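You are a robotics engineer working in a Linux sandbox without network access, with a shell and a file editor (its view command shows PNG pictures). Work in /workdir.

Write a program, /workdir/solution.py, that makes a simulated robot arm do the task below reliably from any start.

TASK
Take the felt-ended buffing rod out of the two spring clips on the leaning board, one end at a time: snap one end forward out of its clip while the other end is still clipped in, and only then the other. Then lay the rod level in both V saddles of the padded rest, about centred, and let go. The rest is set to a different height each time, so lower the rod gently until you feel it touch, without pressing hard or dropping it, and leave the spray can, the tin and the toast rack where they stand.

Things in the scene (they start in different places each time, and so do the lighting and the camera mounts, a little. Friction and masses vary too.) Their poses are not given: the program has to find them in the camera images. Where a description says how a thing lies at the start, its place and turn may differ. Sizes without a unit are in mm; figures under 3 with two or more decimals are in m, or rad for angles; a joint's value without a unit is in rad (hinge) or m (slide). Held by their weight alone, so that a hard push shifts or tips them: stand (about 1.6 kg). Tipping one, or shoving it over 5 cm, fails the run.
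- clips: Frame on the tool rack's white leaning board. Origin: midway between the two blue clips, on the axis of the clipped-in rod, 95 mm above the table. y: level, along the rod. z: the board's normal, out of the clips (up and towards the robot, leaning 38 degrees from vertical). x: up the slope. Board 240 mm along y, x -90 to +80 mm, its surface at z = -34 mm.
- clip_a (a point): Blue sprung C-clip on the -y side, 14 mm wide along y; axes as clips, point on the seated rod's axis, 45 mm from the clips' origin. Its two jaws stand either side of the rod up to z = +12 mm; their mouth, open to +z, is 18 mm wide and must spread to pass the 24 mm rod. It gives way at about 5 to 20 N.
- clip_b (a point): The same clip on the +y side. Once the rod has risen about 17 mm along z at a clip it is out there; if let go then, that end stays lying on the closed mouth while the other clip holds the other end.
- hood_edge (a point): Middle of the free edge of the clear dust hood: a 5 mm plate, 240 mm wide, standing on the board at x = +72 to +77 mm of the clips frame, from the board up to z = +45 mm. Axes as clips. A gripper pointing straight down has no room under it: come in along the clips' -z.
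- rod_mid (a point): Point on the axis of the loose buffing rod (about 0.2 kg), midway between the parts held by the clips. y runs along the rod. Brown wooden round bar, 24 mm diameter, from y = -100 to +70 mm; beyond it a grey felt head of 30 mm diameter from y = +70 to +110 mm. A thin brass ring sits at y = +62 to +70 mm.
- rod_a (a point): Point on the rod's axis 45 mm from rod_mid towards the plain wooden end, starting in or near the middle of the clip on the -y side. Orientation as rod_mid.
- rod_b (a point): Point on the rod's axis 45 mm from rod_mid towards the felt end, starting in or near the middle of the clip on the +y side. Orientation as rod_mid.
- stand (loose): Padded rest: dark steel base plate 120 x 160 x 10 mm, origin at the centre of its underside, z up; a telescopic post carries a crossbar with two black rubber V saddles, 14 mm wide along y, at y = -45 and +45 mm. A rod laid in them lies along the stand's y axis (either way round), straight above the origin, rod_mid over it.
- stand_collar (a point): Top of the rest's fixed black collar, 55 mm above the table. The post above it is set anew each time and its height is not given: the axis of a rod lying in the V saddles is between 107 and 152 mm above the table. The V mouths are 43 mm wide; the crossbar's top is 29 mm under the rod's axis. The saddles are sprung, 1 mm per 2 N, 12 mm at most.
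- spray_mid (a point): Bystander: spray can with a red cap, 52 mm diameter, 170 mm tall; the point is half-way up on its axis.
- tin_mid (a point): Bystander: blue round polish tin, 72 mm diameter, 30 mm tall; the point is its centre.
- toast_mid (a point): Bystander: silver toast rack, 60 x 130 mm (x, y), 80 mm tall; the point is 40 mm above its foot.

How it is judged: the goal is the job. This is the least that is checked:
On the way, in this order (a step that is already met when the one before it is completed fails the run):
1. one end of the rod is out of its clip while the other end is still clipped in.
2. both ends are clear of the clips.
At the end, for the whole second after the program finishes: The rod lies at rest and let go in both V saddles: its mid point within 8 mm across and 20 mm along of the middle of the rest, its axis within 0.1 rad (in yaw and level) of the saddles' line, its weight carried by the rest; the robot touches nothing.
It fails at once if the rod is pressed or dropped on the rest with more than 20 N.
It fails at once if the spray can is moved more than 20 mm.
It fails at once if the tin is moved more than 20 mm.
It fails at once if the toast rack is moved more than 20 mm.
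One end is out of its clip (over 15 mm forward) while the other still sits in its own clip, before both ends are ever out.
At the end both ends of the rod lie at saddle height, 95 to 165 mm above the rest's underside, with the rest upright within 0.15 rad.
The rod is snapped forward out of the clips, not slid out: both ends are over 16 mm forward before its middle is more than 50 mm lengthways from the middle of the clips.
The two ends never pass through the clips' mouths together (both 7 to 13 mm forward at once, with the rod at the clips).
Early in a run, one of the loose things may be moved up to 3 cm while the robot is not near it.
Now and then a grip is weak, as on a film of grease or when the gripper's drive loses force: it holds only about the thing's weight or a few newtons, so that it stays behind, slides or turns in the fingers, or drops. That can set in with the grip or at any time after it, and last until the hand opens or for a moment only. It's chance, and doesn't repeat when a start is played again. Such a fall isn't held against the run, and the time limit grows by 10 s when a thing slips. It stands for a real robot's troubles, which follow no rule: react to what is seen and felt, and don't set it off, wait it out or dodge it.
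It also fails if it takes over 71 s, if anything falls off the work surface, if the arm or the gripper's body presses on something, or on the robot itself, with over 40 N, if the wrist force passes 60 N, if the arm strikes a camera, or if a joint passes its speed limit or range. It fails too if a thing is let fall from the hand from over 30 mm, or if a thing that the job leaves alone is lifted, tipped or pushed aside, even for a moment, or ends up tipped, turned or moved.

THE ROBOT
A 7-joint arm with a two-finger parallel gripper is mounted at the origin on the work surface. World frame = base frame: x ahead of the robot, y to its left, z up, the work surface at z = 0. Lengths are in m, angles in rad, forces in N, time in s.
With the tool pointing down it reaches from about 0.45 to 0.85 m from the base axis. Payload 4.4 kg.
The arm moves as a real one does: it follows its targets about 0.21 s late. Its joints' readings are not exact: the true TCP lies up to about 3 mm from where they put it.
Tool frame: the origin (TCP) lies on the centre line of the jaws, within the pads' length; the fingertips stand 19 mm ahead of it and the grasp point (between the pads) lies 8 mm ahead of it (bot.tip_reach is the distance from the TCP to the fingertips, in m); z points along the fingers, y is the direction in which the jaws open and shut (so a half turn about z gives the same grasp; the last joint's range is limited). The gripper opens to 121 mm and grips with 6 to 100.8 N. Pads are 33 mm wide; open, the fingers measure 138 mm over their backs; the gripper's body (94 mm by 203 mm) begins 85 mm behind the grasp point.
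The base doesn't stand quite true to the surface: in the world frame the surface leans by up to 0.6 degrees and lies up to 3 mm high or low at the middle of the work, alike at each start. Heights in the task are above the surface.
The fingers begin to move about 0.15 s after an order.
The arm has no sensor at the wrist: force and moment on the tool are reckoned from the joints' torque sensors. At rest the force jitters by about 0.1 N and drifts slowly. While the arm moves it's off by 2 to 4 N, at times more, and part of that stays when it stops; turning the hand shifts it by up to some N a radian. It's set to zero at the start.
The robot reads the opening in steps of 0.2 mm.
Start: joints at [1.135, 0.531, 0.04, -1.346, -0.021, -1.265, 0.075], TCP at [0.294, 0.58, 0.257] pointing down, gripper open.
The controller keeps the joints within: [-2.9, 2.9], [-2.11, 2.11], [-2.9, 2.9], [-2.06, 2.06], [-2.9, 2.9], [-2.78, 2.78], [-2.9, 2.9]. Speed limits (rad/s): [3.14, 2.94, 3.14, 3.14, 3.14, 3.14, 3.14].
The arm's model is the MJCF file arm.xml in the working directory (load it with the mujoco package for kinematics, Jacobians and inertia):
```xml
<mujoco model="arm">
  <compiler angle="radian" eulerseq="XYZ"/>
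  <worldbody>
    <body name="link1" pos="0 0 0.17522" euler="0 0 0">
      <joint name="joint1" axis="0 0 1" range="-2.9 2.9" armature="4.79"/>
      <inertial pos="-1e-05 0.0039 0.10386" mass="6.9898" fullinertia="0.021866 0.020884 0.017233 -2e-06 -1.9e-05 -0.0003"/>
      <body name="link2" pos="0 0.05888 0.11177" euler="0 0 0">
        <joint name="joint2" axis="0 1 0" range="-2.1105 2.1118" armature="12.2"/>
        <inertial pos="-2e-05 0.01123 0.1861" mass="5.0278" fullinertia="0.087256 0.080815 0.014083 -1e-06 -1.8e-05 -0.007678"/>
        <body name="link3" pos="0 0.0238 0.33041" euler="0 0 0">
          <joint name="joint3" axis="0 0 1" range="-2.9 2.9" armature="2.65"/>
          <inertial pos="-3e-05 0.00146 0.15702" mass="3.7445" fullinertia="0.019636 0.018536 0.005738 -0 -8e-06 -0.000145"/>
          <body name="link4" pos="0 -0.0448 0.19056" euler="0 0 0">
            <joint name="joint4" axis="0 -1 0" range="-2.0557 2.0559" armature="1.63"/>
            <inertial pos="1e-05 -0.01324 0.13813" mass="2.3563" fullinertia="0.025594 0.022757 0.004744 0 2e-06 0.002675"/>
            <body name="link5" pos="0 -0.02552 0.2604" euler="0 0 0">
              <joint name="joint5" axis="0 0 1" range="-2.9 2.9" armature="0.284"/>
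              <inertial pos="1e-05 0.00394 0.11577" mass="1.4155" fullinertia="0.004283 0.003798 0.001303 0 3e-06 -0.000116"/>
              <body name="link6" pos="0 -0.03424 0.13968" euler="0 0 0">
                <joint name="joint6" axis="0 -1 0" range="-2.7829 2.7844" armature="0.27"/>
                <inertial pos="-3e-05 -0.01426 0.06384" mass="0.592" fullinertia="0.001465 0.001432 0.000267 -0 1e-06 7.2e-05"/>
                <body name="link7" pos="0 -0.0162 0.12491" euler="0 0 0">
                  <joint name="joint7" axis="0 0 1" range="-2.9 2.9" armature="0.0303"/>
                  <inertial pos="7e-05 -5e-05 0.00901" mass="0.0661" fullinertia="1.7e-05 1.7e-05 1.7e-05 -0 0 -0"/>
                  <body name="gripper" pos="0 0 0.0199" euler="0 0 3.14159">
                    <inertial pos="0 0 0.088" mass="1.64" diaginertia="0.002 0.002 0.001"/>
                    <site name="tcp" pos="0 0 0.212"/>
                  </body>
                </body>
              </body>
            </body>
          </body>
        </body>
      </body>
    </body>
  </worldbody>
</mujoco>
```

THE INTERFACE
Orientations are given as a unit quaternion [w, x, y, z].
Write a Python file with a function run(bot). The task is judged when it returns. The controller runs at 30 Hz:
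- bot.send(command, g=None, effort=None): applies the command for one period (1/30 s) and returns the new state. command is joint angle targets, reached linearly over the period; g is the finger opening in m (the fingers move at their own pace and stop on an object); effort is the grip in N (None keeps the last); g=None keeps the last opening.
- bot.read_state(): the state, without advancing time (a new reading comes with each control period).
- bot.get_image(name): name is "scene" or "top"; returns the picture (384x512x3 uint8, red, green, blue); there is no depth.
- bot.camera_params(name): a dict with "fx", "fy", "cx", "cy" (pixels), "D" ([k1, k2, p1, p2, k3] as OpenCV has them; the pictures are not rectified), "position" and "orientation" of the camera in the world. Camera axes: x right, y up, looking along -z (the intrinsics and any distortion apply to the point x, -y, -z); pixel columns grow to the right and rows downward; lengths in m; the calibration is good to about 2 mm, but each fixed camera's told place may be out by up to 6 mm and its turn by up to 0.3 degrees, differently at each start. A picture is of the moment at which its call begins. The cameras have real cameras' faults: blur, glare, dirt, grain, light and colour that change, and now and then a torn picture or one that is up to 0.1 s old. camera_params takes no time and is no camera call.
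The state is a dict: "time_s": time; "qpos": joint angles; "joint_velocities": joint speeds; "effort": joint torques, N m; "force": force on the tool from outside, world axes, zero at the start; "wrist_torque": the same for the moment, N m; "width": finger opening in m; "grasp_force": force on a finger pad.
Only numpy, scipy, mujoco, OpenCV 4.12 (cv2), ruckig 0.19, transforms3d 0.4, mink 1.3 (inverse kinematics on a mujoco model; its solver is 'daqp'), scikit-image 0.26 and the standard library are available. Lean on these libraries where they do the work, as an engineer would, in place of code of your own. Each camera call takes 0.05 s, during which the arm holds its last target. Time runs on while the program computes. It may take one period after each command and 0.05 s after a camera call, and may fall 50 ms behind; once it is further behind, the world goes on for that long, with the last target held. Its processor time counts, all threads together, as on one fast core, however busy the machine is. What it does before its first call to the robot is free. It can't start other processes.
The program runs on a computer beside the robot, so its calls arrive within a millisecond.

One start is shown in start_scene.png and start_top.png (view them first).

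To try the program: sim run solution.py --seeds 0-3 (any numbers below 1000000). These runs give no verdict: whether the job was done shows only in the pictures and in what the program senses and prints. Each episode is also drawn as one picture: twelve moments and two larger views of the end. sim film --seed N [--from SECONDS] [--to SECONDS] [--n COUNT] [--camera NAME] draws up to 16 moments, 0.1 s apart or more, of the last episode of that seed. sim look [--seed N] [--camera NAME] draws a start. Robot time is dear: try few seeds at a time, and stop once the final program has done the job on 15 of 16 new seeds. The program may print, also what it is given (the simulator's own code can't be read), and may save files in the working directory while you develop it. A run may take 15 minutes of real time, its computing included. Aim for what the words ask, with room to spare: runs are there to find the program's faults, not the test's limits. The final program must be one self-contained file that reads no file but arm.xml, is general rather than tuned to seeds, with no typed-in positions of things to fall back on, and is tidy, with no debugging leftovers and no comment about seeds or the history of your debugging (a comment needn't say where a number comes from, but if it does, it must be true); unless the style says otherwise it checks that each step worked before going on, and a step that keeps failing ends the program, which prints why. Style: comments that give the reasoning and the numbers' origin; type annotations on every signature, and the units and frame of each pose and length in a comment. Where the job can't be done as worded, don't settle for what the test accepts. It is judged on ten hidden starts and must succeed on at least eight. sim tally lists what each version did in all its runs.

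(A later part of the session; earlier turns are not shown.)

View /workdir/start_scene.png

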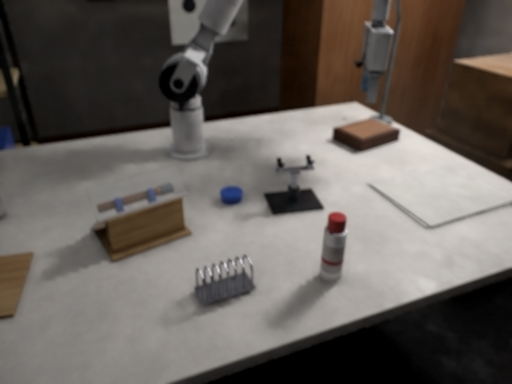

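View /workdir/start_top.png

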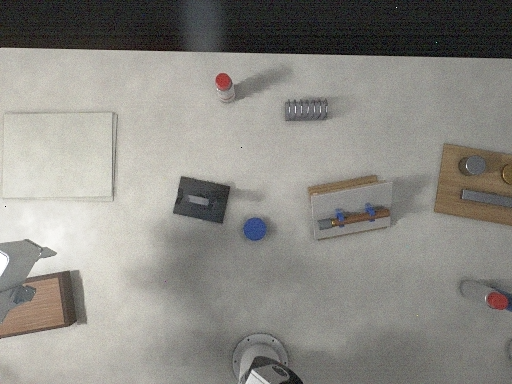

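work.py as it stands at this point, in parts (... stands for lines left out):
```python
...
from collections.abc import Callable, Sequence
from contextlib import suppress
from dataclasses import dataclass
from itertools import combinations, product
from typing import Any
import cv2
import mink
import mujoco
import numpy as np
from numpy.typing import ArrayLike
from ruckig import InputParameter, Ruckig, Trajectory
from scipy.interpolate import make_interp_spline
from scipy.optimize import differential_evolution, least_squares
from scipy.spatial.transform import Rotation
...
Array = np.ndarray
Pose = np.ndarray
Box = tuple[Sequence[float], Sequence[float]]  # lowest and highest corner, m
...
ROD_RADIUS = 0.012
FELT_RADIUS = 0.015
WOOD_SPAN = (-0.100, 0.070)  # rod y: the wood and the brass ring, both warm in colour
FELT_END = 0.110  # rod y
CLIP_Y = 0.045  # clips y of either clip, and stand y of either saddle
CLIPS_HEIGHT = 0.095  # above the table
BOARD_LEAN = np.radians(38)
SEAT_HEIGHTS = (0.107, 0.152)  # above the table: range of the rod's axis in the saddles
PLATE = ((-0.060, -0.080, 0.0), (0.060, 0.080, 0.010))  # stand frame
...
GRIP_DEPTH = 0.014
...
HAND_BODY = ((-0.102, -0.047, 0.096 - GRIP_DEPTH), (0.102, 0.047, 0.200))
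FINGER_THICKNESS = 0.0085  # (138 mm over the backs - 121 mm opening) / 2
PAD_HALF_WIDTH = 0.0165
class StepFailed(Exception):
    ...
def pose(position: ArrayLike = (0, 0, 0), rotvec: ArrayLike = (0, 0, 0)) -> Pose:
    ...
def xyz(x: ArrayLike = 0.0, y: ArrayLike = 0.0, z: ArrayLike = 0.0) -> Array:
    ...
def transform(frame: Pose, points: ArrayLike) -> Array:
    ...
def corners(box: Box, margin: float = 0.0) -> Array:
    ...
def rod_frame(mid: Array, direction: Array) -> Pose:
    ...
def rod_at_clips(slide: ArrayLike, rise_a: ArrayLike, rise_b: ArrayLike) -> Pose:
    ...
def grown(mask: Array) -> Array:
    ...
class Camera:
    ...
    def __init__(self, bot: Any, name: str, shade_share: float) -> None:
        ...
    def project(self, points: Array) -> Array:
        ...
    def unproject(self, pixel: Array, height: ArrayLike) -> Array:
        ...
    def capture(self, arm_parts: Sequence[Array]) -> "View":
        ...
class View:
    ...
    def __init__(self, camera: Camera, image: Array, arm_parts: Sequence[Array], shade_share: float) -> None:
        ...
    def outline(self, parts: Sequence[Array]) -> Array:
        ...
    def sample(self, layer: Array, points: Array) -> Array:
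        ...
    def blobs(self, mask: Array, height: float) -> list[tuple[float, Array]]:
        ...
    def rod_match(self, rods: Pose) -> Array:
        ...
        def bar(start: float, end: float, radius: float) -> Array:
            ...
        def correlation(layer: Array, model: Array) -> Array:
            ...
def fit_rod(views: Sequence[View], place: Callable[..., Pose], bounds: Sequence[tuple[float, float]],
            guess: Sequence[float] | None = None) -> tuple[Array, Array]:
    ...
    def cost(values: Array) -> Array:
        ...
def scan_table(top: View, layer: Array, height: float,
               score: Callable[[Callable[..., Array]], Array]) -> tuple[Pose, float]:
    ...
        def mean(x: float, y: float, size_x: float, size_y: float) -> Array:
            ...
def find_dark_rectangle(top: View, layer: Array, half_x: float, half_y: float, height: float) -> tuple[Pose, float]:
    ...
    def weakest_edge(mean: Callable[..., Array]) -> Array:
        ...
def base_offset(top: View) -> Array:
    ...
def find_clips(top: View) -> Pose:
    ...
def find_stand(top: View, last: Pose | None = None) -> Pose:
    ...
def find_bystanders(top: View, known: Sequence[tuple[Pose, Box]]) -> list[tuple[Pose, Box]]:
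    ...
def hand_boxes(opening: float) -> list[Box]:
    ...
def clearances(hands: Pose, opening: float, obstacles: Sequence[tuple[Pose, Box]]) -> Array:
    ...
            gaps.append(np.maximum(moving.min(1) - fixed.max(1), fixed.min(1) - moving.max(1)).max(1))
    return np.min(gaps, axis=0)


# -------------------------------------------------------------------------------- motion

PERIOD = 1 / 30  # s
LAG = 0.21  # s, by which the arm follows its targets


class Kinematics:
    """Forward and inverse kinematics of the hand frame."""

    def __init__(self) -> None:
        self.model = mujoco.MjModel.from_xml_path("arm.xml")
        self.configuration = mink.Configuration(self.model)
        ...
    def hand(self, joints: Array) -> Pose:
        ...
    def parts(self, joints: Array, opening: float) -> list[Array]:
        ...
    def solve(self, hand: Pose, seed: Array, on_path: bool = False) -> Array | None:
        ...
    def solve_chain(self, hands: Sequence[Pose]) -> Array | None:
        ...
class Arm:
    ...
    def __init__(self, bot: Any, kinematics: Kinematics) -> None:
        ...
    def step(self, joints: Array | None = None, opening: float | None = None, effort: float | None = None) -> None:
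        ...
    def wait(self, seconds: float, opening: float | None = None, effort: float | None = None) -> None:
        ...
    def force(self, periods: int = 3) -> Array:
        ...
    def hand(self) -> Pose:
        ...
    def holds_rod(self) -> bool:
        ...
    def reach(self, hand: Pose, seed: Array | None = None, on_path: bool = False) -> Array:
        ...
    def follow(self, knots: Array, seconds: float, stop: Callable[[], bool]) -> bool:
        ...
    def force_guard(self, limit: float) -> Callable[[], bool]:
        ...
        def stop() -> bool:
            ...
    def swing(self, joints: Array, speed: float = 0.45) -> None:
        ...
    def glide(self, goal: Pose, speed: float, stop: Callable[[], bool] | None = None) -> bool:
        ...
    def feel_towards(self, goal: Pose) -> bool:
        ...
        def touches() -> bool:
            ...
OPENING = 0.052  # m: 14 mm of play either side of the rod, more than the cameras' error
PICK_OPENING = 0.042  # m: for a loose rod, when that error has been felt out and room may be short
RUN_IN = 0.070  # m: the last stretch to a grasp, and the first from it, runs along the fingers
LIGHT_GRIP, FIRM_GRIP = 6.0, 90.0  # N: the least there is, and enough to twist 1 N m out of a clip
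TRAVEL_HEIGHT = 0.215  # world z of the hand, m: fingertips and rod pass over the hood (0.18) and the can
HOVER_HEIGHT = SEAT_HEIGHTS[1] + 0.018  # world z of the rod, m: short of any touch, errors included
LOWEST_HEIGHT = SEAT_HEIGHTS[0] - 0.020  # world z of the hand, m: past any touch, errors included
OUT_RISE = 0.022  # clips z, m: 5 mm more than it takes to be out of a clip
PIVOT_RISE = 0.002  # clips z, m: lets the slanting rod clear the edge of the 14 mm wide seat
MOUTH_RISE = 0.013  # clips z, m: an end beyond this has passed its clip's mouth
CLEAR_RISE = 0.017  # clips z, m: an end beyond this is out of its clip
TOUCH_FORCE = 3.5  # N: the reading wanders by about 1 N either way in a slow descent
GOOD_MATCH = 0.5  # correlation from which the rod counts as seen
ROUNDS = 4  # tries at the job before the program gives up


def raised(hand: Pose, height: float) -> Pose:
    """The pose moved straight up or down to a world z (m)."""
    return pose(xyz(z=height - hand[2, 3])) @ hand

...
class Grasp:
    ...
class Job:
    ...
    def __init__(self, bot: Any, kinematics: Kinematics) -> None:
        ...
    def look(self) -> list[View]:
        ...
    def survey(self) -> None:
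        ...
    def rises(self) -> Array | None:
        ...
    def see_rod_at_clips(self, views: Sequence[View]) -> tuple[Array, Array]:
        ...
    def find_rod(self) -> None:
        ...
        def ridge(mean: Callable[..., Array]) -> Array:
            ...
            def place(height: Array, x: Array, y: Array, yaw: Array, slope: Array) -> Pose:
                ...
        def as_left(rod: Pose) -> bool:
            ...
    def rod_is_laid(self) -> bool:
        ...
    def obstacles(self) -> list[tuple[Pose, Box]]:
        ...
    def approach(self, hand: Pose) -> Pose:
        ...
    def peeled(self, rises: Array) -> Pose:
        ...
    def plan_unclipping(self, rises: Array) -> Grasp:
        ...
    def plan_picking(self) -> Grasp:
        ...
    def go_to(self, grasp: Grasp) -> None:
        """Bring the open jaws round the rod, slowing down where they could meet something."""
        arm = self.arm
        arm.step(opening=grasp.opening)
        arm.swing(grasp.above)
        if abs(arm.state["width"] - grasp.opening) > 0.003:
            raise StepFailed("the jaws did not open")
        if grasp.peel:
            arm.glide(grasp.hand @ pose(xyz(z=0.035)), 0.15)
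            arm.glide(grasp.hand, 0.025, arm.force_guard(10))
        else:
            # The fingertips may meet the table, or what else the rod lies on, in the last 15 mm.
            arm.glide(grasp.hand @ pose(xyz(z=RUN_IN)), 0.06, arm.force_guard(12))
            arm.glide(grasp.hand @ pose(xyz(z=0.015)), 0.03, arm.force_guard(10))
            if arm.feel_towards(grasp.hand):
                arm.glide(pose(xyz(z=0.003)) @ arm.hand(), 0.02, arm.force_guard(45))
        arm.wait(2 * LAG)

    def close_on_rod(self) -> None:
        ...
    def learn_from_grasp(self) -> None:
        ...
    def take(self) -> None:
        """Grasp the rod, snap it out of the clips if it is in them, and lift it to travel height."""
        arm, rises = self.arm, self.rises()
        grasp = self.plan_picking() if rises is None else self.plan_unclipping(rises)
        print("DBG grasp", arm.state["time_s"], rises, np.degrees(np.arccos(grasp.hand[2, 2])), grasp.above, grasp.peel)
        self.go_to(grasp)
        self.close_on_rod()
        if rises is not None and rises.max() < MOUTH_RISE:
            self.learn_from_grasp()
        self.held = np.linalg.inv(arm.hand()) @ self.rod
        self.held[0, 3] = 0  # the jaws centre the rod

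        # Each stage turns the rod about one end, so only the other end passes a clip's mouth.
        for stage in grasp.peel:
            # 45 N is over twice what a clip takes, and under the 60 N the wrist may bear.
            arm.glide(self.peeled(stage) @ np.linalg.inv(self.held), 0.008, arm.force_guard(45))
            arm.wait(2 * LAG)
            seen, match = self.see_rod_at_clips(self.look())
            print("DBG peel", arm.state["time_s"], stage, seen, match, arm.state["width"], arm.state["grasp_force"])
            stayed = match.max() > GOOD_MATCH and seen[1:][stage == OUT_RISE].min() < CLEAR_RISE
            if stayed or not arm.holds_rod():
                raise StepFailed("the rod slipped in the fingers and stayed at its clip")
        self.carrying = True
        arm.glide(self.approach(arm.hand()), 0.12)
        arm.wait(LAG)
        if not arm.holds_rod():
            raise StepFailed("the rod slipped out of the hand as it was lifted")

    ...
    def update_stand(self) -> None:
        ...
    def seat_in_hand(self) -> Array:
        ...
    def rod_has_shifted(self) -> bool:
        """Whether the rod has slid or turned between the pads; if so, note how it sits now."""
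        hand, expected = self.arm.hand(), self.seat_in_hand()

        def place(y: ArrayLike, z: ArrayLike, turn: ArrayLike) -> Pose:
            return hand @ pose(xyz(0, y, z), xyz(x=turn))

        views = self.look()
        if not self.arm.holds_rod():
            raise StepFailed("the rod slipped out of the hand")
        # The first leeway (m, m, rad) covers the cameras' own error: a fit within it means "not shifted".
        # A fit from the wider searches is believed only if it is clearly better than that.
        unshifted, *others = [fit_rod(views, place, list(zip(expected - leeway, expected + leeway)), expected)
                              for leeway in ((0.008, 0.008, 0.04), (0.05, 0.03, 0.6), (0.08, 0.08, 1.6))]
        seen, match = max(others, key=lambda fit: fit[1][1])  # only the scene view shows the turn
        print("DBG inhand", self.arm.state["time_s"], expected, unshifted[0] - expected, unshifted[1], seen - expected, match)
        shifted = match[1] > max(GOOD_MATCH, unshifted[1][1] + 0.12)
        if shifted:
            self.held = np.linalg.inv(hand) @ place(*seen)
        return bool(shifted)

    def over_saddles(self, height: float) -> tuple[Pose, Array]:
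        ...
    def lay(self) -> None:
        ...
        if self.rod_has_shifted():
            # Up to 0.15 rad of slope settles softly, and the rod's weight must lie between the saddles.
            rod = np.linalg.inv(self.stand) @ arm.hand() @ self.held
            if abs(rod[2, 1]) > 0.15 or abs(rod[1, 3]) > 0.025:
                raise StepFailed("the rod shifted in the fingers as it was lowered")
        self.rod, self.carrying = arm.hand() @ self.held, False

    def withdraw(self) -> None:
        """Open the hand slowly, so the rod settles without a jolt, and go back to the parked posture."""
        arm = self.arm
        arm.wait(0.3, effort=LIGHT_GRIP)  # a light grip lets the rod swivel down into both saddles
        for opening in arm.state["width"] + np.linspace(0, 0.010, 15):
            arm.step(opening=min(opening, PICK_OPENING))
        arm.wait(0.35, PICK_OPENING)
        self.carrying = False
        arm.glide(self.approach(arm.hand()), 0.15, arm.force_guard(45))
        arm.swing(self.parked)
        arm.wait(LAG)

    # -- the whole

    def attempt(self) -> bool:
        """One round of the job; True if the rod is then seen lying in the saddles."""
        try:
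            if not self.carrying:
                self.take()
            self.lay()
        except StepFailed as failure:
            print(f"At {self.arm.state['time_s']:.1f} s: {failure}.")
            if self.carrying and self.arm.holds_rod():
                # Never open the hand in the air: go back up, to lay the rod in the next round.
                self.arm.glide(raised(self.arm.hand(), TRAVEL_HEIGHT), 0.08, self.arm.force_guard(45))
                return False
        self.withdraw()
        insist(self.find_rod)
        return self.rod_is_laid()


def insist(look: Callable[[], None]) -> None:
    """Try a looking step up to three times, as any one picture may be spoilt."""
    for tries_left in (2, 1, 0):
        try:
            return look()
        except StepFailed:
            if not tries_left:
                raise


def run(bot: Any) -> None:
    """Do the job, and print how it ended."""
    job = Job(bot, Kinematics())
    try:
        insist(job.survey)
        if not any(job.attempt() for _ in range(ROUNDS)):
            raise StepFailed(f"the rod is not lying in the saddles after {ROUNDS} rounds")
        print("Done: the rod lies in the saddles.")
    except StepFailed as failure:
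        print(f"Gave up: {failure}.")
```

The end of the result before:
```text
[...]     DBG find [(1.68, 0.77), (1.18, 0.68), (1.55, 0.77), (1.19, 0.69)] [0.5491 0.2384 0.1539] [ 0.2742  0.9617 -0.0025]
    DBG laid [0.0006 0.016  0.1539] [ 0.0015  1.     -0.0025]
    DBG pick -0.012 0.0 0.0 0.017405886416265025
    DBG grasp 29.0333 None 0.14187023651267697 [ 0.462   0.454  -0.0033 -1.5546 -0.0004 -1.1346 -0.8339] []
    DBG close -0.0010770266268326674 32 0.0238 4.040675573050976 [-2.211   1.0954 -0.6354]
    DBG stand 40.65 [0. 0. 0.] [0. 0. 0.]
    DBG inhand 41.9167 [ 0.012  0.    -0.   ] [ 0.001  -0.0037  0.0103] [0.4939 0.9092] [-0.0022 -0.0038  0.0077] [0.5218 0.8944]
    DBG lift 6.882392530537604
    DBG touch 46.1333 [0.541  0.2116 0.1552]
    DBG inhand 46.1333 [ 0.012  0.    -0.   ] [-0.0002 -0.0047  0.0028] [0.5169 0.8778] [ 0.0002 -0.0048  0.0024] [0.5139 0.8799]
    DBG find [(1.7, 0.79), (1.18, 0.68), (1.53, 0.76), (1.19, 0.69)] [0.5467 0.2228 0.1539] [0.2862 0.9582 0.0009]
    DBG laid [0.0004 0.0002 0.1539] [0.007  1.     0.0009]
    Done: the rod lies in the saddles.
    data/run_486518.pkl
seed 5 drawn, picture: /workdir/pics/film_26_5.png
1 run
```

```bash
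cd /workdir; python - <<'E'
s=open('work.py').read()
def rep(a,b):
    global s
    assert s.count(a)==1,(s.count(a),a)
    s=s.replace(a,b)
def between(a,b,c):
    global s
    i=s.index(a);j=s.index(b,i);s=s[:i]+c+s[j:]
rep("pose(xyz(z=RUN_IN)), 0.06, arm","pose(xyz(z=RUN_IN)), 0.10, arm")
rep("ROUNDS = 4  # tries at the job before the program gives up","ROUNDS = 5  # tries at the job before the program gives up\nLAST_CHECK_TIME = 64.0  # s: parking and looking take up to 6 s of the 71 s allowed")
rep("        shifted = match[1] > max(GOOD_MATCH, unshifted[1][1] + 0.12)","        margin = 0.04 if match[1] > 0.8 else 0.12  # a rod in plain view matches by over 0.8\n        shifted = match[1] > max(GOOD_MATCH, unshifted[1][1] + margin)")
rep('''    def withdraw(self) -> None:
        """Open the hand slowly, so the rod settles without a jolt, and go back to the parked posture."""''','''    def let_go(self) -> None:
        """Open the hand slowly, so that the rod settles without a jolt, and rise to travel height."""''')
rep('''arm.force_guard(45))
        arm.swing(self.parked)
        arm.wait(LAG)
''','''arm.force_guard(45))
''')
between("    def attempt(","def insist",'''    def attempt(self) -> bool:
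        """One round of the job; True if it leaves the rod lying in the saddles."""
        arm, touched = self.arm, False
        try:
            if not self.carrying:
                self.take()
            self.lay()
            touched = True
        except StepFailed as failure:
            print(f"At {arm.state['time_s']:.1f} s: {failure}.")
            if self.carrying and arm.holds_rod():
                # Never open the hand in the air: go back up, to lay the rod in the next round.
                arm.glide(raised(arm.hand(), TRAVEL_HEIGHT), 0.08, arm.force_guard(45))
                return False
        self.let_go()
        if touched and arm.state["time_s"] > LAST_CHECK_TIME:
            print("The rod was laid down by feel; no time is left to check it with the cameras.")
            return True
        arm.swing(self.parked)
        arm.wait(LAG)
        insist(self.find_rod)
        laid = self.rod_is_laid()
        if laid:
            print("Done: the cameras show the rod lying in the saddles.")
        elif touched:
            print(f"At {arm.state['time_s']:.1f} s: the rod does not lie centred in the saddles.")
        return laid


''')
rep('''        print("Done: the rod lies in the saddles.")\n''',"")
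rep("            # 45 N is over twice what a clip takes, and under the 60 N the wrist may bear.\n","")
s=s.replace("force_guard(45)","force_guard(MOST_FORCE)")
rep("GOOD_MATCH = 0.5","MOST_FORCE = 45.0  # N: over twice what a clip takes, and under the 60 N the wrist may bear\nGOOD_MATCH = 0.5")
t="TOUCH_FORCE = 3.5  # N: the reading wanders by about 1 N either way in a slow descent\n"
rep(t,"");rep("by which the arm follows its targets\n","by which the arm follows its targets\nTOUCH_FORCE = 3.5  # N: five times the 0.7 N scatter measured in a slow descent\n")
rep('''            if stayed or not arm.holds_rod():''','''            if stayed or not arm.holds_rod():''')
open('work.py','w').write(s)
E
grep -v DBG work.py > solution.py; python -m pyflakes solution.py 2>&1 | head; awk 'length>120{print FILENAME": "FNR}' solution.py; sed -n '/^def find_stand/,$p' solution.py | head -330
```

```bash
cd /workdir; sed -n '/^def find_stand/,$p' solution.py | tail -n +331
```

```text
def find_stand(top: View, last: Pose | None = None) -> Pose:
    """Stand frame, from the outline of its dark base plate; within 6 cm of `last` if that is given."""
    half_x, half_y, thickness = PLATE[1]
    rough, contrast = find_dark_rectangle(top, np.log(top.brightness + 0.1), half_x, half_y, thickness / 2)
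    if contrast < 0.15 or (last is not None and np.linalg.norm((rough - last)[:2, 3]) > 0.06):
        raise StepFailed("the rest is not to be seen")
    stand = rough @ pose(xyz(z=-thickness / 2))

    # Refine: find the steepest rise in brightness across the rim at many places and fit the rectangle.
    spread = np.linspace(-0.85, 0.85, 20)
    rim = np.vstack([xyz(sign * half_x, spread * half_y) for sign in (-1, 1)]
                    + [xyz(spread * half_x, sign * half_y) for sign in (-1, 1)])  # stand frame
    outward = np.repeat([(-1, 0, 0), (1, 0, 0), (0, -1, 0), (0, 1, 0)], len(spread), axis=0)
    # A side that faces the camera is outlined by its foot, any other by its top edge.
    eye = transform(np.linalg.inv(stand), top.camera.position)
    rim[:, 2] = np.where(((eye - rim) * outward).sum(1) > 0, 0, thickness)
    offsets = np.linspace(-0.01, 0.01, 41)
    motion = np.column_stack([outward[:, :2], np.cross(rim, outward)[:, 2]])  # of the rim, per x, y and yaw
    for _ in range(2):
        profiles = top.sample(top.brightness, transform(stand, rim[:, None] + offsets[:, None] * outward[:, None]))
        rise = np.gradient(profiles, axis=1).clip(1e-4) ** 3
        gaps = rise @ offsets / rise.sum(1)
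        x, y, yaw = least_squares(lambda step: motion @ step - gaps, np.zeros(3), loss="soft_l1", f_scale=5e-4).x
        stand = stand @ pose(xyz(x, y), xyz(z=yaw))
    return stand


def find_bystanders(top: View, known: Sequence[tuple[Pose, Box]]) -> list[tuple[Pose, Box]]:
    """Boxes (m), each with its frame, round the tin, the spray can and the toast rack."""
    red, green, blue = cv2.split(top.image)
    pure_red = red - green - abs(green - blue) > 0.3  # wood is yellower
    lids = [centre for area, centre in top.blobs(top.blueness > 0.12, 0.030) if area > 15e-4]
    caps = [centre for area, centre in top.blobs(pure_red, 0.170) if 4e-4 < area < 35e-4]
    found = ([(pose(lid), ((-0.036, -0.036, -0.030), (0.036, 0.036, 0))) for lid in lids]
             + [(pose(cap), ((-0.030, -0.030, -0.170), (0.030, 0.030, 0))) for cap in caps])

    # With all else blanked out, the toast rack is the one patch that is dark and full of fine detail.
    others = top.outline([transform(frame, corners(box, FELT_RADIUS)) for frame, box in (*known, *found)])
    detail = abs(top.brightness - cv2.medianBlur(top.brightness, 5))
    layer = np.log((top.brightness - 2 * detail).clip(0.4))
    layer[others | top.arm | top.camera.clutter] = 0
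    patch, _ = find_dark_rectangle(top, layer, 0.030, 0.065, 0.020)  # its foot, and part of the wires above
    # The rack is 60 x 130 x 80 mm; 5 mm all round allow for the coarse search.
    return found + [(patch, ((-0.035, -0.070, -0.020), (0.035, 0.070, 0.065)))]


def hand_boxes(opening: float) -> list[Box]:
    """The two fingers at an opening (m) and the gripper's body, in the hand frame."""
    inner, outer, top = opening / 2, opening / 2 + FINGER_THICKNESS, HAND_BODY[0][2]
    return [((low, -PAD_HALF_WIDTH, -GRIP_DEPTH), (high, PAD_HALF_WIDTH, top))
            for low, high in ((inner, outer), (-outer, -inner))] + [HAND_BODY]


def clearances(hands: Pose, opening: float, obstacles: Sequence[tuple[Pose, Box]]) -> Array:
    """Least gap (m, negative if they overlap) between the obstacles and each of a stack of hand poses."""
    gaps = []
    for frame, obstacle in obstacles:
        local = np.linalg.inv(frame) @ hands
        # Two boxes are at least as far apart as they are along any one of their six axes.
        axes = np.concatenate([local[:, :3, :3], np.broadcast_to(np.eye(3), (len(hands), 3, 3))], axis=2)
        fixed = corners(obstacle) @ axes
        for box in hand_boxes(opening):
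            moving = (corners(box) @ local[:, :3, :3].transpose(0, 2, 1) + local[:, None, :3, 3]) @ axes
            gaps.append(np.maximum(moving.min(1) - fixed.max(1), fixed.min(1) - moving.max(1)).max(1))
    return np.min(gaps, axis=0)


# -------------------------------------------------------------------------------- motion

PERIOD = 1 / 30  # s
LAG = 0.21  # s, by which the arm follows its targets
TOUCH_FORCE = 3.5  # N: five times the 0.7 N scatter measured in a slow descent


class Kinematics:
    """Forward and inverse kinematics of the hand frame."""

    def __init__(self) -> None:
        self.model = mujoco.MjModel.from_xml_path("arm.xml")
        self.configuration = mink.Configuration(self.model)
        self.task = mink.FrameTask("tcp", "site", position_cost=1.0, orientation_cost=0.4, lm_damping=0.3)
        # Goals stay further from the joint limits than the ways between them have to (rad).
        self.goal_limit = mink.ConfigurationLimit(self.model, min_distance_from_limits=0.07)
        self.path_limit = mink.ConfigurationLimit(self.model, min_distance_from_limits=0.03)
        # Hand frame in the tool frame, whose origin is 19 mm behind the fingertips.
        self.hand_in_tool = pose(xyz(z=0.019 - GRIP_DEPTH), np.pi * xyz(1, 1) / np.sqrt(2))

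    def hand(self, joints: Array) -> Pose:
        """Hand pose at some joint angles."""
        self.configuration.update(joints)
        return self.configuration.get_transform_frame_to_world("tcp", "site").as_matrix() @ self.hand_in_tool

    def parts(self, joints: Array, opening: float) -> list[Array]:
        """Sets of world points (m) whose hulls cover the gripper and the arm's links."""
        hand = self.hand(joints)
        # 4 mm allow for calibration error; the links are given 55 mm either side of their centre lines.
        gripper = [transform(hand, corners(box, 0.004)) for box in hand_boxes(opening)]
        origins, cube = self.configuration.data.xpos[2:], 0.055 * corners(((-1, -1, -1), (1, 1, 1)))
        return gripper + [np.vstack([a + cube, b + cube]) for a, b in zip(origins, origins[1:])]

    def solve(self, hand: Pose, seed: Array, on_path: bool = False) -> Array | None:
        """Joint angles near `seed` for a hand pose, or None if it is out of reach."""
        self.configuration.update(seed)
        self.task.set_target(mink.SE3.from_matrix(hand @ np.linalg.inv(self.hand_in_tool)))
        limits = [self.path_limit if on_path else self.goal_limit]
        for _ in range(30):
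            if np.linalg.norm(self.task.compute_error(self.configuration)) < 2e-5:
                return self.configuration.q
            step = mink.solve_ik(self.configuration, [self.task], 1.0, "daqp", damping=1e-6, limits=limits)
            self.configuration.integrate_inplace(step, 1.0)
        return None

    def solve_chain(self, hands: Sequence[Pose]) -> Array | None:
        """Joint angles for hand poses visited in turn, starting from the plain elbow-up posture."""
        bearing = np.arctan2(hands[0][1, 3], hands[0][0, 3])
        # With the hand upright and the last joint at zero, the jaws open square to the bearing.
        twist = (bearing - np.arctan2(hands[0][1, 0], hands[0][0, 0]) + np.pi / 2) % (2 * np.pi) - np.pi
        chain = [np.array([bearing, 0.5, 0, -1.5, 0, -1.0, np.clip(twist, -2.8, 2.8)])]
        for hand in hands:
            chain.append(self.solve(hand, chain[-1]))
            if chain[-1] is None:
                return None
        return np.array(chain[1:])


class Arm:
    """Smooth, force-watched moves of the hand."""

    def __init__(self, bot: Any, kinematics: Kinematics) -> None:
        self.bot, self.kinematics = bot, kinematics
        self.state = bot.read_state()
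        self.target = np.array(self.state["qpos"])
        self.forces = [np.array(self.state["force"])]  # one reading a period, world axes

    def step(self, joints: Array | None = None, opening: float | None = None, effort: float | None = None) -> None:
        """Send one period's command; what is left out stays as it was."""
        if joints is not None:
            self.target = joints
        self.state = self.bot.send(self.target, opening, effort)
        self.forces.append(np.array(self.state["force"]))

    def wait(self, seconds: float, opening: float | None = None, effort: float | None = None) -> None:
        """Hold the arm's target, optionally with a new finger opening (m) and grip (N)."""
        for _ in range(round(seconds / PERIOD)):
            self.step(None, opening, effort)

    def force(self, periods: int = 3) -> Array:
        """Mean of the last force readings (world axes, N)."""
        return np.mean(self.forces[-periods:], axis=0)

    def hand(self) -> Pose:
        """The hand pose last commanded."""
        return self.kinematics.hand(self.target)

    def holds_rod(self) -> bool:
        """Whether the fingers are stopped at about the diameter of the wood or the felt."""
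        return 2 * ROD_RADIUS - 0.006 < self.state["width"] < 2 * FELT_RADIUS + 0.002

    def reach(self, hand: Pose, seed: Array | None = None, on_path: bool = False) -> Array:
        """Joint angles for a hand pose that has to be reachable."""
        joints = self.kinematics.solve(hand, self.target if seed is None else seed, on_path)
        if joints is None:
            raise StepFailed("the hand's next pose is out of reach")
        return joints

    def follow(self, knots: Array, seconds: float, stop: Callable[[], bool]) -> bool:
        """Run through joint knots in no less than `seconds`; True if `stop` ended the move early."""
        # 1.2 rad/s is 40 % of the lowest joint speed limit.
        seconds = max(seconds, abs(np.diff(knots, axis=0)).max() * (len(knots) - 1) / 1.2, 0.05)
        request, timing = InputParameter(1), Trajectory(1)
        request.current_position, request.target_position = [0.0], [1.0]
        request.max_velocity = [1 / seconds]  # reached in half a second:
        request.max_acceleration, request.max_jerk = [3 / seconds], [18 / seconds]
        Ruckig(1).calculate(request, timing)
        path = make_interp_spline(np.linspace(0, 1, len(knots)), knots, k=min(3, len(knots) - 1))
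        for time in np.arange(PERIOD, timing.duration + PERIOD, PERIOD):
            self.step(path(timing.at_time(min(time, timing.duration))[0][0]))
            if stop():
                return True
        return False

    def force_guard(self, limit: float) -> Callable[[], bool]:
        """A stop test that fails the step once the force has changed by `limit` (N) from now."""
        zero = self.force()

        def stop() -> bool:
            if np.linalg.norm(self.force(2) - zero) > limit:
                self.step(np.array(self.state["qpos"]))
                raise StepFailed("the hand met an unexpected force")
            return False

        return stop

    def swing(self, joints: Array, speed: float = 0.45) -> None:
        """Joint-space move through free air, with the hand at about `speed` (m/s)."""
        distance = np.linalg.norm(self.kinematics.hand(joints)[:3, 3] - self.hand()[:3, 3])
        self.follow(np.array([self.target, joints]), distance / speed, self.force_guard(25))

    def glide(self, goal: Pose, speed: float, stop: Callable[[], bool] | None = None) -> bool:
        """Straight move of the hand at `speed` (m/s); True if `stop` ended it early."""
        start, end = self.hand(), self.reach(goal)
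        change = np.linalg.inv(start) @ goal
        shift, turn = change[:3, 3], Rotation.from_matrix(change[:3, :3]).as_rotvec()
        knots = [self.reach(start @ pose(part * shift, part * turn), self.target + part * (end - self.target), True)
                 for part in np.linspace(0, 1, 7)]
        return self.follow(np.array(knots), np.linalg.norm(shift) / speed, stop or self.force_guard(15))

    def feel_towards(self, goal: Pose) -> bool:
        """Creep down towards `goal` until something bears the hand up; True if it did."""
        begun, had_rod = len(self.forces), self.holds_rod()
        zero = self.force(5)[2]

        def touches() -> bool:
            nonlocal zero
            if had_rod and not self.holds_rod():
                raise StepFailed("the rod slipped out of the hand as it was lowered")
            lift = self.force()[2] - zero
            # The reading's offset wanders, so while nothing is felt zero is its median 2 to 0.5 s ago.
            if lift < TOUCH_FORCE / 2 and len(self.forces) > begun + 15:
                zero = np.median(self.forces[max(begun - 5, len(self.forces) - 60):-15], axis=0)[2]
            return lift > TOUCH_FORCE

        # At 10 mm/s the arm's lag adds at most 2 mm, or 8 N on two saddles of 2 N per mm.
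        while self.glide(goal, 0.010, touches):
            self.step(np.array(self.state["qpos"]))  # takes back what the target has run ahead
            self.wait(1.5 * LAG)
            if self.force(5)[2] - zero > TOUCH_FORCE:  # a true touch is still there at rest
                return True
        return False


# ------------------------------------------------------------------------------- the job

OPENING = 0.052  # m: 14 mm of play either side of the rod, more than the cameras' error
PICK_OPENING = 0.042  # m: for a loose rod, when that error has been felt out and room may be short
RUN_IN = 0.070  # m: the last stretch to a grasp, and the first from it, runs along the fingers
LIGHT_GRIP, FIRM_GRIP = 6.0, 90.0  # N: the least there is, and enough to twist 1 N m out of a clip
TRAVEL_HEIGHT = 0.215  # world z of the hand, m: fingertips and rod pass over the hood (0.18) and the can
HOVER_HEIGHT = SEAT_HEIGHTS[1] + 0.018  # world z of the rod, m: short of any touch, errors included
LOWEST_HEIGHT = SEAT_HEIGHTS[0] - 0.020  # world z of the hand, m: past any touch, errors included
OUT_RISE = 0.022  # clips z, m: 5 mm more than it takes to be out of a clip
PIVOT_RISE = 0.002  # clips z, m: lets the slanting rod clear the edge of the 14 mm wide seat
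MOUTH_RISE = 0.013  # clips z, m: an end beyond this has passed its clip's mouth
CLEAR_RISE = 0.017  # clips z, m: an end beyond this is out of its clip
MOST_FORCE = 45.0  # N: over twice what a clip takes, and under the 60 N the wrist may bear
GOOD_MATCH = 0.5  # correlation from which the rod counts as seen
ROUNDS = 5  # tries at the job before the program gives up
LAST_CHECK_TIME = 64.0  # s: parking and looking take up to 6 s of the 71 s allowed


def raised(hand: Pose, height: float) -> Pose:
    """The pose moved straight up or down to a world z (m)."""
    return pose(xyz(z=height - hand[2, 3])) @ hand


@dataclass
class Grasp:
    """A way to take the rod."""
    hand: Pose  # where the jaws close
    above: Array  # joint angles at travel height, back along the fingers from there
    opening: float  # of the jaws on the way in, m
    peel: list[Array]  # rises (clips z at clips a and b, m) to take the rod through in turn


class Job:
    """What is known of the scene, and the steps of the job."""

    def __init__(self, bot: Any, kinematics: Kinematics) -> None:
        self.arm, self.kinematics = Arm(bot, kinematics), kinematics
        # Seen from above the rod's shadow lies right beside it, so there its outline counts for little.
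        self.cameras = (Camera(bot, "top", 0.15), Camera(bot, "scene", 0.5))
        self.parked = self.arm.target.copy()  # the start posture hides nothing from the cameras
        self.clips = self.stand = self.rod = np.eye(4)  # world poses, as last seen
        self.held = np.eye(4)  # rod in the hand frame
        self.carrying = False  # True while the rod has nothing but the hand to hold it up

    # -- looking

    def look(self) -> list[View]:
        """Top and scene views of this moment."""
        parts = self.kinematics.parts(self.arm.state["qpos"], self.arm.state["width"])
        return [camera.capture(parts) for camera in self.cameras]

    def survey(self) -> None:
        """Find everything at the start, and bring both cameras into line with the robot."""
        top, scene = self.look()
        top.camera.position -= base_offset(top)
        self.clips, self.stand = find_clips(top), find_stand(top)
        (slide,), _ = fit_rod([top], lambda y: self.clips @ pose(xyz(y=y)), [(-0.02, 0.02)])
        self.rod = self.clips @ pose(xyz(y=slide))

        # Whatever else is warm now (the rack's wood, the can's cap), or dark in the scene view, could be
        # taken for the rod and is masked from here on, as are the clips. The rest's plate can glint
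        # warm too, but the rod has to be seen over it.
        around_rod = transform(self.rod, corners(((-0.022, -0.125, -0.022), (0.022, 0.135, 0.022))))
        around_plate = transform(self.stand, 1.5 * corners(PLATE))
        for view, rod_like in ((top, top.warmth > 0.07), (scene, (scene.warmth > 0.04) | (scene.brightness < 0.45))):
            view.camera.clutter = grown(rod_like & ~view.outline([around_rod, around_plate]))
        clip_boxes = [transform(self.clips, corners(((-0.025, y - 0.02, -0.034), (0.025, y + 0.02, 0.025))))
                      for y in (-CLIP_Y, CLIP_Y)]
        scene.camera.clutter |= grown((scene.blueness > 0.01) & scene.outline(clip_boxes))
        scene.usable *= ~scene.camera.clutter

        # The seated rod's place is known from above, so the scene camera is shifted to agree.
        sideways = scene.camera.axes[:, :2]
        shift, (match,) = fit_rod([scene], lambda *uv: pose(np.stack(uv, -1) @ sideways.T) @ self.rod,
                                  [(-0.018, 0.018)] * 2)
        if match > GOOD_MATCH:
            scene.camera.position -= sideways @ shift

    def rises(self) -> Array | None:
        """Clips z (m) of the rod's axis at clips a and b, or None if it lies in or on neither."""
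        local = np.linalg.inv(self.clips) @ self.rod
        mid, axis = local[:3, 3], local[:3, 1]
        if axis[1] < 0.8:
            return None
        ends = mid + np.outer((np.array([-CLIP_Y, CLIP_Y]) - mid[1]) / axis[1], axis)
        at_clips = abs(mid[1]) < 0.05 and abs(ends[:, 0]).max() < 0.012 and -0.008 < ends[:, 2].min() < 0.03
        return ends[:, 2] if at_clips else None

    def see_rod_at_clips(self, views: Sequence[View]) -> tuple[Array, Array]:
        """Slide and rises (m, see rod_at_clips) that fit the views best, and each view's match."""
        return fit_rod(views, lambda *values: self.clips @ rod_at_clips(*values),
                       [(-0.03, 0.03), (-0.004, 0.045), (-0.004, 0.045)])

    def find_rod(self) -> None:
        """Look for the rod anywhere within reach, and for the things that may have moved."""
        top, scene = views = self.look()
        with suppress(StepFailed):  # a fallen rod may hide an edge of the plate
            self.stand = find_stand(top, self.stand)
```

```text
        values, match = self.see_rod_at_clips(views)
        if match[0] > 0.7:
            self.rod = self.clips @ rod_at_clips(*values)
            return

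        def ridge(mean: Callable[..., Array]) -> Array:
            return mean(0, 0, 0.02, 0.17) - np.maximum(mean(-0.024, 0, 0.012, 0.17), mean(0.024, 0, 0.012, 0.17))

        rough, _ = scan_table(top, top.warmth.clip(0, 0.15) * top.usable, CLIPS_HEIGHT, ridge)
        pixel, centre = top.camera.project(rough[:3, 3]), np.mean(WOOD_SPAN)
        fits = []
        for way_round in (0, np.pi):
            # The top view fixes the ray on which the wood's centre lies, the scene view its height.
            def place(height: Array, x: Array, y: Array, yaw: Array, slope: Array) -> Pose:
                return (pose(top.camera.unproject(pixel, height) - rough[:3, 3]) @ rough
                        @ pose(xyz(x, y), xyz(z=way_round + yaw)) @ pose(rotvec=xyz(x=slope)) @ pose(xyz(y=-centre)))

            in_plan = [(-0.008, 0.008), (-0.04, 0.04), (-0.15, 0.15)]
            # One search for each band of heights, as the scene view's peak is narrow.
            for heights in ((0.008, 0.05), (0.05, 0.10), (0.10, 0.16)):
                values, match = fit_rod(views, place, [heights, *in_plan, (-0.5, 0.5)])
                if match[1] > GOOD_MATCH:
                    fits.append((match.sum(), match[0], place(*values)))
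            # Where the rack hides it from the scene camera, it is taken to lie on the table.
            values, match = fit_rod([top], lambda *plan: place(FELT_RADIUS, *plan, 0.0), in_plan)
            fits.append((match[0] + GOOD_MATCH, match[0], place(FELT_RADIUS, *values, 0.0)))

        def as_left(rod: Pose) -> bool:
            return np.linalg.norm((rod - self.rod)[:3, 3]) < 0.05 and rod[:3, 1] @ self.rod[:3, 1] > 0.9

        # The grey felt can be faint, so a rod that still lies where it was left is taken not to have turned round.
        _, match, self.rod = max(fits, key=lambda fit: fit[0] + 0.1 * as_left(fit[2]))
        if match < GOOD_MATCH:
            raise StepFailed("the rod is not to be seen within reach")

    def rod_is_laid(self) -> bool:
        """Whether the rod was seen in the saddles, well inside what the task allows."""
        local = np.linalg.inv(self.stand) @ self.rod
        (across, along, height), (yaw, _, slope) = local[:3, 3], local[:3, 1]
        return (abs(across) < 0.006 and abs(along) < 0.014 and abs(yaw) < 0.07 and abs(slope) < 0.07
                and SEAT_HEIGHTS[0] - 0.012 < height < SEAT_HEIGHTS[1] + 0.012)

    # -- taking the rod

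    def obstacles(self) -> list[tuple[Pose, Box]]:
        """What the hand has to keep off: boxes (m), each with its frame."""
        base = ((-0.09, -0.09, 0), (0.09, 0.09, 0.35))  # the robot's own
        board = ((-0.090, -0.120, -0.045), (0.080, 0.120, -0.034))
        hood = ((0.072, -0.120, -0.034), (0.077, 0.120, 0.045))
        # The wooden prop under the board's top edge, sized from the pictures, in the levelled clips frame.
        prop = ((0.055, -0.120, -CLIPS_HEIGHT), (0.120, 0.120, 0.0))
        crossbar = ((-0.020, -0.065, 0), (0.020, 0.065, SEAT_HEIGHTS[0] - 0.029))
        boxes = [(np.eye(4), base), (self.clips, board), (self.clips, hood),
                 (self.clips @ pose(rotvec=xyz(y=BOARD_LEAN)), prop), (self.stand, PLATE), (self.stand, crossbar)]
        for y in (-CLIP_Y, CLIP_Y):
            boxes.append((self.clips, ((-0.018, y - 0.007, -0.034), (0.018, y + 0.007, 0.012))))
            boxes.append((self.stand, ((-0.025, y - 0.007, 0.07), (0.025, y + 0.007, SEAT_HEIGHTS[1] + 0.008))))
        rod = ((0, WOOD_SPAN[0], 0), (0, FELT_END, 0))
        table = ((-2, -2, -1), (2, 2, -0.015))  # set low: the hand's height over it is found by touch
        return boxes + find_bystanders(self.look()[0], [*boxes, (self.rod, rod)]) + [(np.eye(4), table)]

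    def approach(self, hand: Pose) -> Pose:
        """The hand pose drawn back along the fingers and then up to travel height."""
        return raised(hand @ pose(xyz(z=RUN_IN)), max(TRAVEL_HEIGHT, hand[2, 3] + RUN_IN))

    def peeled(self, rises: Array) -> Pose:
        """Rod pose at given rises (m), without sliding lengthways."""
        return self.clips @ rod_at_clips((np.linalg.inv(self.clips) @ self.rod)[1, 3], *rises)

    def plan_unclipping(self, rises: Array) -> Grasp:
        """A grasp midway between the clips, and the order of the ends, that suit the arm."""
        plans = []
        firsts = (0, 1) if rises.max() < MOUTH_RISE else (int(rises.argmax()),)
        # Coming in exactly along the clips' -z can take more bend than the elbow has. The hand may
        # then stand up to 24 degrees more upright, which leaves 10 mm between its body and the hood.
        for upright, spin, first in product(np.radians([0, 6, 12, 18, 24]), (0, np.pi), firsts):
            hand = self.clips @ rod_at_clips(0, *rises) @ pose(rotvec=xyz(y=upright)) @ pose(rotvec=xyz(z=spin))
            peel = [np.where(np.arange(2) == first, OUT_RISE, PIVOT_RISE), np.full(2, OUT_RISE)]
            peel = peel[1:] if rises.min() >= MOUTH_RISE else peel  # both ends already lie on the mouths
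            pulls = [self.peeled(stage) @ np.linalg.inv(self.rod) @ hand for stage in peel]
            chain = self.kinematics.solve_chain([self.approach(hand), hand, *pulls, self.approach(pulls[-1])])
            if chain is not None:
                # Joint travel shows up a near-singular wrist; joint 3 shows how far the elbow is swung out.
                strain = abs(np.diff(chain, axis=0)).max(1).sum() + abs(chain[:, 2]).max() + abs(chain[:, 6]).max() / 4
                plans.append((strain + 8 * upright ** 2, Grasp(hand, chain[0], OPENING, peel)))
        if not plans:
            raise StepFailed("the clips are out of reach")
        return min(plans, key=lambda plan: plan[0])[1]

    def plan_picking(self) -> Grasp:
        """A grasp on the loose rod: as upright, central and clear of other things as can be reached."""
        level = rod_frame(self.rod[:3, 3], self.rod[:3, 1])
        # A rod on the table is held nearer the fingertips, so that they stay above the table.
        lift = pose(xyz(z=max(0, GRIP_DEPTH + 0.004 - level[2, 3])))
        along, lean, rock = np.array(list(product(
            (0, -0.012, 0.012, -0.025, 0.025, -0.04, 0.04),  # rod y, m
            np.radians([0, -10, 10, -20, 20, -30, 30, -45, 45]),  # about the rod
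            np.radians([0, -20, 20])))).T  # about the jaws' axis
        hands = lift @ level @ pose(xyz(y=along), xyz(y=lean)) @ pose(rotvec=xyz(x=rock))
        obstacles = self.obstacles()
        way_in = [pose(xyz(z=up)) @ hands @ pose(xyz(z=back)) for back, up in ((0, 0), (RUN_IN, 0), (RUN_IN, 0.06))]
        gaps = np.min([clearances(stage, PICK_OPENING, obstacles) for stage in way_in], axis=0)
        costs = abs(lean) + 2 * abs(rock) + 30 * abs(along) - 100 * gaps.clip(max=0.012)
        for index in [index for index in np.argsort(costs) if gaps[index] > 0.002][:60]:
            plans = []
            for spin in (0, np.pi):
                hand = hands[index] @ pose(rotvec=xyz(z=spin))
                chain = self.kinematics.solve_chain([self.approach(hand), hand])
                if chain is not None:
                    plans.append(Grasp(hand, chain[0], PICK_OPENING, []))
            if plans:
                return min(plans, key=lambda plan: abs(plan.above[6]))
        raise StepFailed("the hand cannot get at the rod where it lies")

    def go_to(self, grasp: Grasp) -> None:
        """Bring the open jaws round the rod, slowing down where they could meet something."""
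        arm = self.arm
        arm.step(opening=grasp.opening)
        arm.swing(grasp.above)
        if abs(arm.state["width"] - grasp.opening) > 0.003:
            raise StepFailed("the jaws did not open")
        if grasp.peel:
            arm.glide(grasp.hand @ pose(xyz(z=0.035)), 0.15)
            arm.glide(grasp.hand, 0.025, arm.force_guard(10))
        else:
            # The fingertips may meet the table, or what else the rod lies on, in the last 15 mm.
            arm.glide(grasp.hand @ pose(xyz(z=RUN_IN)), 0.10, arm.force_guard(12))
            arm.glide(grasp.hand @ pose(xyz(z=0.015)), 0.03, arm.force_guard(10))
            if arm.feel_towards(grasp.hand):
                arm.glide(pose(xyz(z=0.003)) @ arm.hand(), 0.02, arm.force_guard(MOST_FORCE))
        arm.wait(2 * LAG)

    def close_on_rod(self) -> None:
        """Close the jaws, the hand giving way to the finger that touches first."""
        arm = self.arm
        start, zero, opening = arm.hand(), arm.force(5), arm.state["width"]
        shift, calm = 0.0, 0  # hand x, m; periods for which both fingers have borne evenly
        for period in range(round(3 / PERIOD)):
            push = (arm.force(2) - zero) @ start[:3, 0]
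            excess = push - np.clip(push, -1.5, 1.5)  # less than that may be the reading's own wander
            # 1 mm/s per N settles within a second against the arm's stiffness of about 4 N per mm.
            shift += np.clip(0.001 * excess, -0.010, 0.010) * PERIOD
            closing = max(0.0, opening - 0.035 * period * PERIOD)  # 35 mm/s, so as not to knock
            arm.step(arm.reach(start @ pose(xyz(shift)), on_path=True), closing, LIGHT_GRIP)
            calm = calm + 1 if abs(push) < 3 and arm.state["width"] < 2 * ROD_RADIUS + 0.002 else 0
            if calm >= 8:
                break
        arm.wait(0.3, 0.0, FIRM_GRIP)
        if not arm.holds_rod():
            raise StepFailed("the jaws did not close on the rod")

    def learn_from_grasp(self) -> None:
        """Shift all that was seen so that the clipped rod, which cannot yield, lies midway between the pads."""
        hand = self.kinematics.hand(self.arm.state["qpos"])
        jaw = hand[:3, 0]
        level = xyz(*jaw[:2])  # heights are known better than places, so the error is taken as level
        error = level * ((hand - self.rod)[:3, 3] @ jaw) / (level @ jaw)
        self.clips, self.stand, self.rod = pose(error) @ np.array([self.clips, self.stand, self.rod])
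        for camera in self.cameras:
            camera.position += error

    def take(self) -> None:
        """Grasp the rod, snap it out of the clips if it is in them, and lift it to travel height."""
        arm, rises = self.arm, self.rises()
        grasp = self.plan_picking() if rises is None else self.plan_unclipping(rises)
        self.go_to(grasp)
        self.close_on_rod()
        if rises is not None and rises.max() < MOUTH_RISE:
            self.learn_from_grasp()
        self.held = np.linalg.inv(arm.hand()) @ self.rod
        self.held[0, 3] = 0  # the jaws centre the rod

        # Each stage turns the rod about one end, so only the other end passes a clip's mouth.
        for stage in grasp.peel:
            arm.glide(self.peeled(stage) @ np.linalg.inv(self.held), 0.008, arm.force_guard(MOST_FORCE))
            arm.wait(2 * LAG)
            seen, match = self.see_rod_at_clips(self.look())
            stayed = match.max() > GOOD_MATCH and seen[1:][stage == OUT_RISE].min() < CLEAR_RISE
            if stayed or not arm.holds_rod():
                raise StepFailed("the rod slipped in the fingers and stayed at its clip")
        self.carrying = True
        arm.glide(self.approach(arm.hand()), 0.12)
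        arm.wait(LAG)
        if not arm.holds_rod():
            raise StepFailed("the rod slipped out of the hand as it was lifted")

    # -- laying it down

    def update_stand(self) -> None:
        """Look for the rest again, as it may have been moved by up to 3 cm since the last look."""
        top = self.look()[0]
        hidden = top.arm[top.outline([transform(self.stand, corners(PLATE))])].mean()
        if hidden < 0.15:  # with the arm over the rest, the last clear look is the better one
            self.stand = find_stand(top, self.stand)

    def seat_in_hand(self) -> Array:
        """The held rod's middle (hand y and z, m) and its turn about hand x (rad)."""
        return np.array([*self.held[1:3, 3], np.arctan2(self.held[2, 1], self.held[1, 1])])

    def rod_has_shifted(self) -> bool:
        """Whether the rod has slid or turned between the pads; if so, note how it sits now."""
        hand, expected = self.arm.hand(), self.seat_in_hand()

        def place(y: ArrayLike, z: ArrayLike, turn: ArrayLike) -> Pose:
            return hand @ pose(xyz(0, y, z), xyz(x=turn))

        views = self.look()
        if not self.arm.holds_rod():
            raise StepFailed("the rod slipped out of the hand")
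        # The first leeway (m, m, rad) covers the cameras' own error: a fit within it means "not shifted".
        # A fit from the wider searches is believed only if it is clearly better than that.
        unshifted, *others = [fit_rod(views, place, list(zip(expected - leeway, expected + leeway)), expected)
                              for leeway in ((0.008, 0.008, 0.04), (0.05, 0.03, 0.6), (0.08, 0.08, 1.6))]
        seen, match = max(others, key=lambda fit: fit[1][1])  # only the scene view shows the turn
        margin = 0.04 if match[1] > 0.8 else 0.12  # a rod in plain view matches by over 0.8
        shifted = match[1] > max(GOOD_MATCH, unshifted[1][1] + margin)
        if shifted:
            self.held = np.linalg.inv(hand) @ place(*seen)
        return bool(shifted)

    def over_saddles(self, height: float) -> tuple[Pose, Array]:
        """Hand pose and joint angles that hold the rod level and centred over the rest at a world z (m)."""
        y, z, turn = self.seat_in_hand()
        roll = 0 if abs(turn) < np.pi / 2 else np.pi  # keeps the hand above the rod
        # The hand leans to undo a turn, but past 0.8 rad the fingers would lie on a saddle.
        turn = roll + np.clip(np.arctan(np.tan(turn)), -0.8, 0.8)
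        hand_on_rod = pose(rotvec=xyz(y=roll)) @ np.linalg.inv(pose(xyz(0, y, z), xyz(x=turn)))
        # The fingers have 21 mm of play between the saddles. A rod held too far from its middle for
        # that is laid off centre, to be taken up by the middle in the next round.
        hand_on_rod[1, 3] = np.clip(hand_on_rod[1, 3], -0.013, 0.013)
        options = []
        for way_round in (0, np.pi):
            hand = self.stand @ pose(xyz(z=height), xyz(z=way_round)) @ hand_on_rod
            chain = self.kinematics.solve_chain([hand, raised(hand, LOWEST_HEIGHT)])
            if chain is not None:
                options.append((hand, chain[0]))
        if not options:
            raise StepFailed("the rest is out of reach")
        return min(options, key=lambda option: abs(option[1] - self.arm.target).max())

    def lay(self) -> None:
        """Carry the rod to the rest and lower it into the saddles by feel."""
        arm = self.arm
        insist(self.update_stand)
        arm.swing(self.over_saddles(TRAVEL_HEIGHT)[1], 0.25)
        arm.wait(2 * LAG)
        if self.rod_has_shifted():
            arm.glide(self.over_saddles(TRAVEL_HEIGHT)[0], 0.06)
        arm.glide(self.over_saddles(HOVER_HEIGHT)[0], 0.06)
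        arm.wait(LAG)
        if not arm.feel_towards(raised(arm.hand(), LOWEST_HEIGHT)):
            raise StepFailed("the rod did not meet the saddles")
        if self.rod_has_shifted():
            # Up to 0.15 rad of slope settles softly, and the rod's weight must lie between the saddles.
            rod = np.linalg.inv(self.stand) @ arm.hand() @ self.held
            if abs(rod[2, 1]) > 0.15 or abs(rod[1, 3]) > 0.025:
                raise StepFailed("the rod shifted in the fingers as it was lowered")
        self.rod, self.carrying = arm.hand() @ self.held, False

    def let_go(self) -> None:
        """Open the hand slowly, so that the rod settles without a jolt, and rise to travel height."""
        arm = self.arm
        arm.wait(0.3, effort=LIGHT_GRIP)  # a light grip lets the rod swivel down into both saddles
        for opening in arm.state["width"] + np.linspace(0, 0.010, 15):
            arm.step(opening=min(opening, PICK_OPENING))
        arm.wait(0.35, PICK_OPENING)
        self.carrying = False
        arm.glide(self.approach(arm.hand()), 0.15, arm.force_guard(MOST_FORCE))

    # -- the whole

    def attempt(self) -> bool:
        """One round of the job; True if it leaves the rod lying in the saddles."""
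        arm, touched = self.arm, False
        try:
            if not self.carrying:
                self.take()
            self.lay()
            touched = True
        except StepFailed as failure:
            print(f"At {arm.state['time_s']:.1f} s: {failure}.")
            if self.carrying and arm.holds_rod():
                # Never open the hand in the air: go back up, to lay the rod in the next round.
                arm.glide(raised(arm.hand(), TRAVEL_HEIGHT), 0.08, arm.force_guard(MOST_FORCE))
                return False
        self.let_go()
        if touched and arm.state["time_s"] > LAST_CHECK_TIME:
            print("The rod was laid down by feel; no time is left to check it with the cameras.")
            return True
        arm.swing(self.parked)
        arm.wait(LAG)
        insist(self.find_rod)
        laid = self.rod_is_laid()
        if laid:
            print("Done: the cameras show the rod lying in the saddles.")
        elif touched:
            print(f"At {arm.state['time_s']:.1f} s: the rod does not lie centred in the saddles.")
        return laid


def insist(look: Callable[[], None]) -> None:
    """Try a looking step up to three times, as any one picture may be spoilt."""
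    for tries_left in (2, 1, 0):
        try:
            return look()
        except StepFailed:
            if not tries_left:
                raise


def run(bot: Any) -> None:
    """Do the job, and print how it ended."""
    job = Job(bot, Kinematics())
    try:
        insist(job.survey)
        if not any(job.attempt() for _ in range(ROUNDS)):
            raise StepFailed(f"the rod is not lying in the saddles after {ROUNDS} rounds")
    except StepFailed as failure:
        print(f"Gave up: {failure}.")
```

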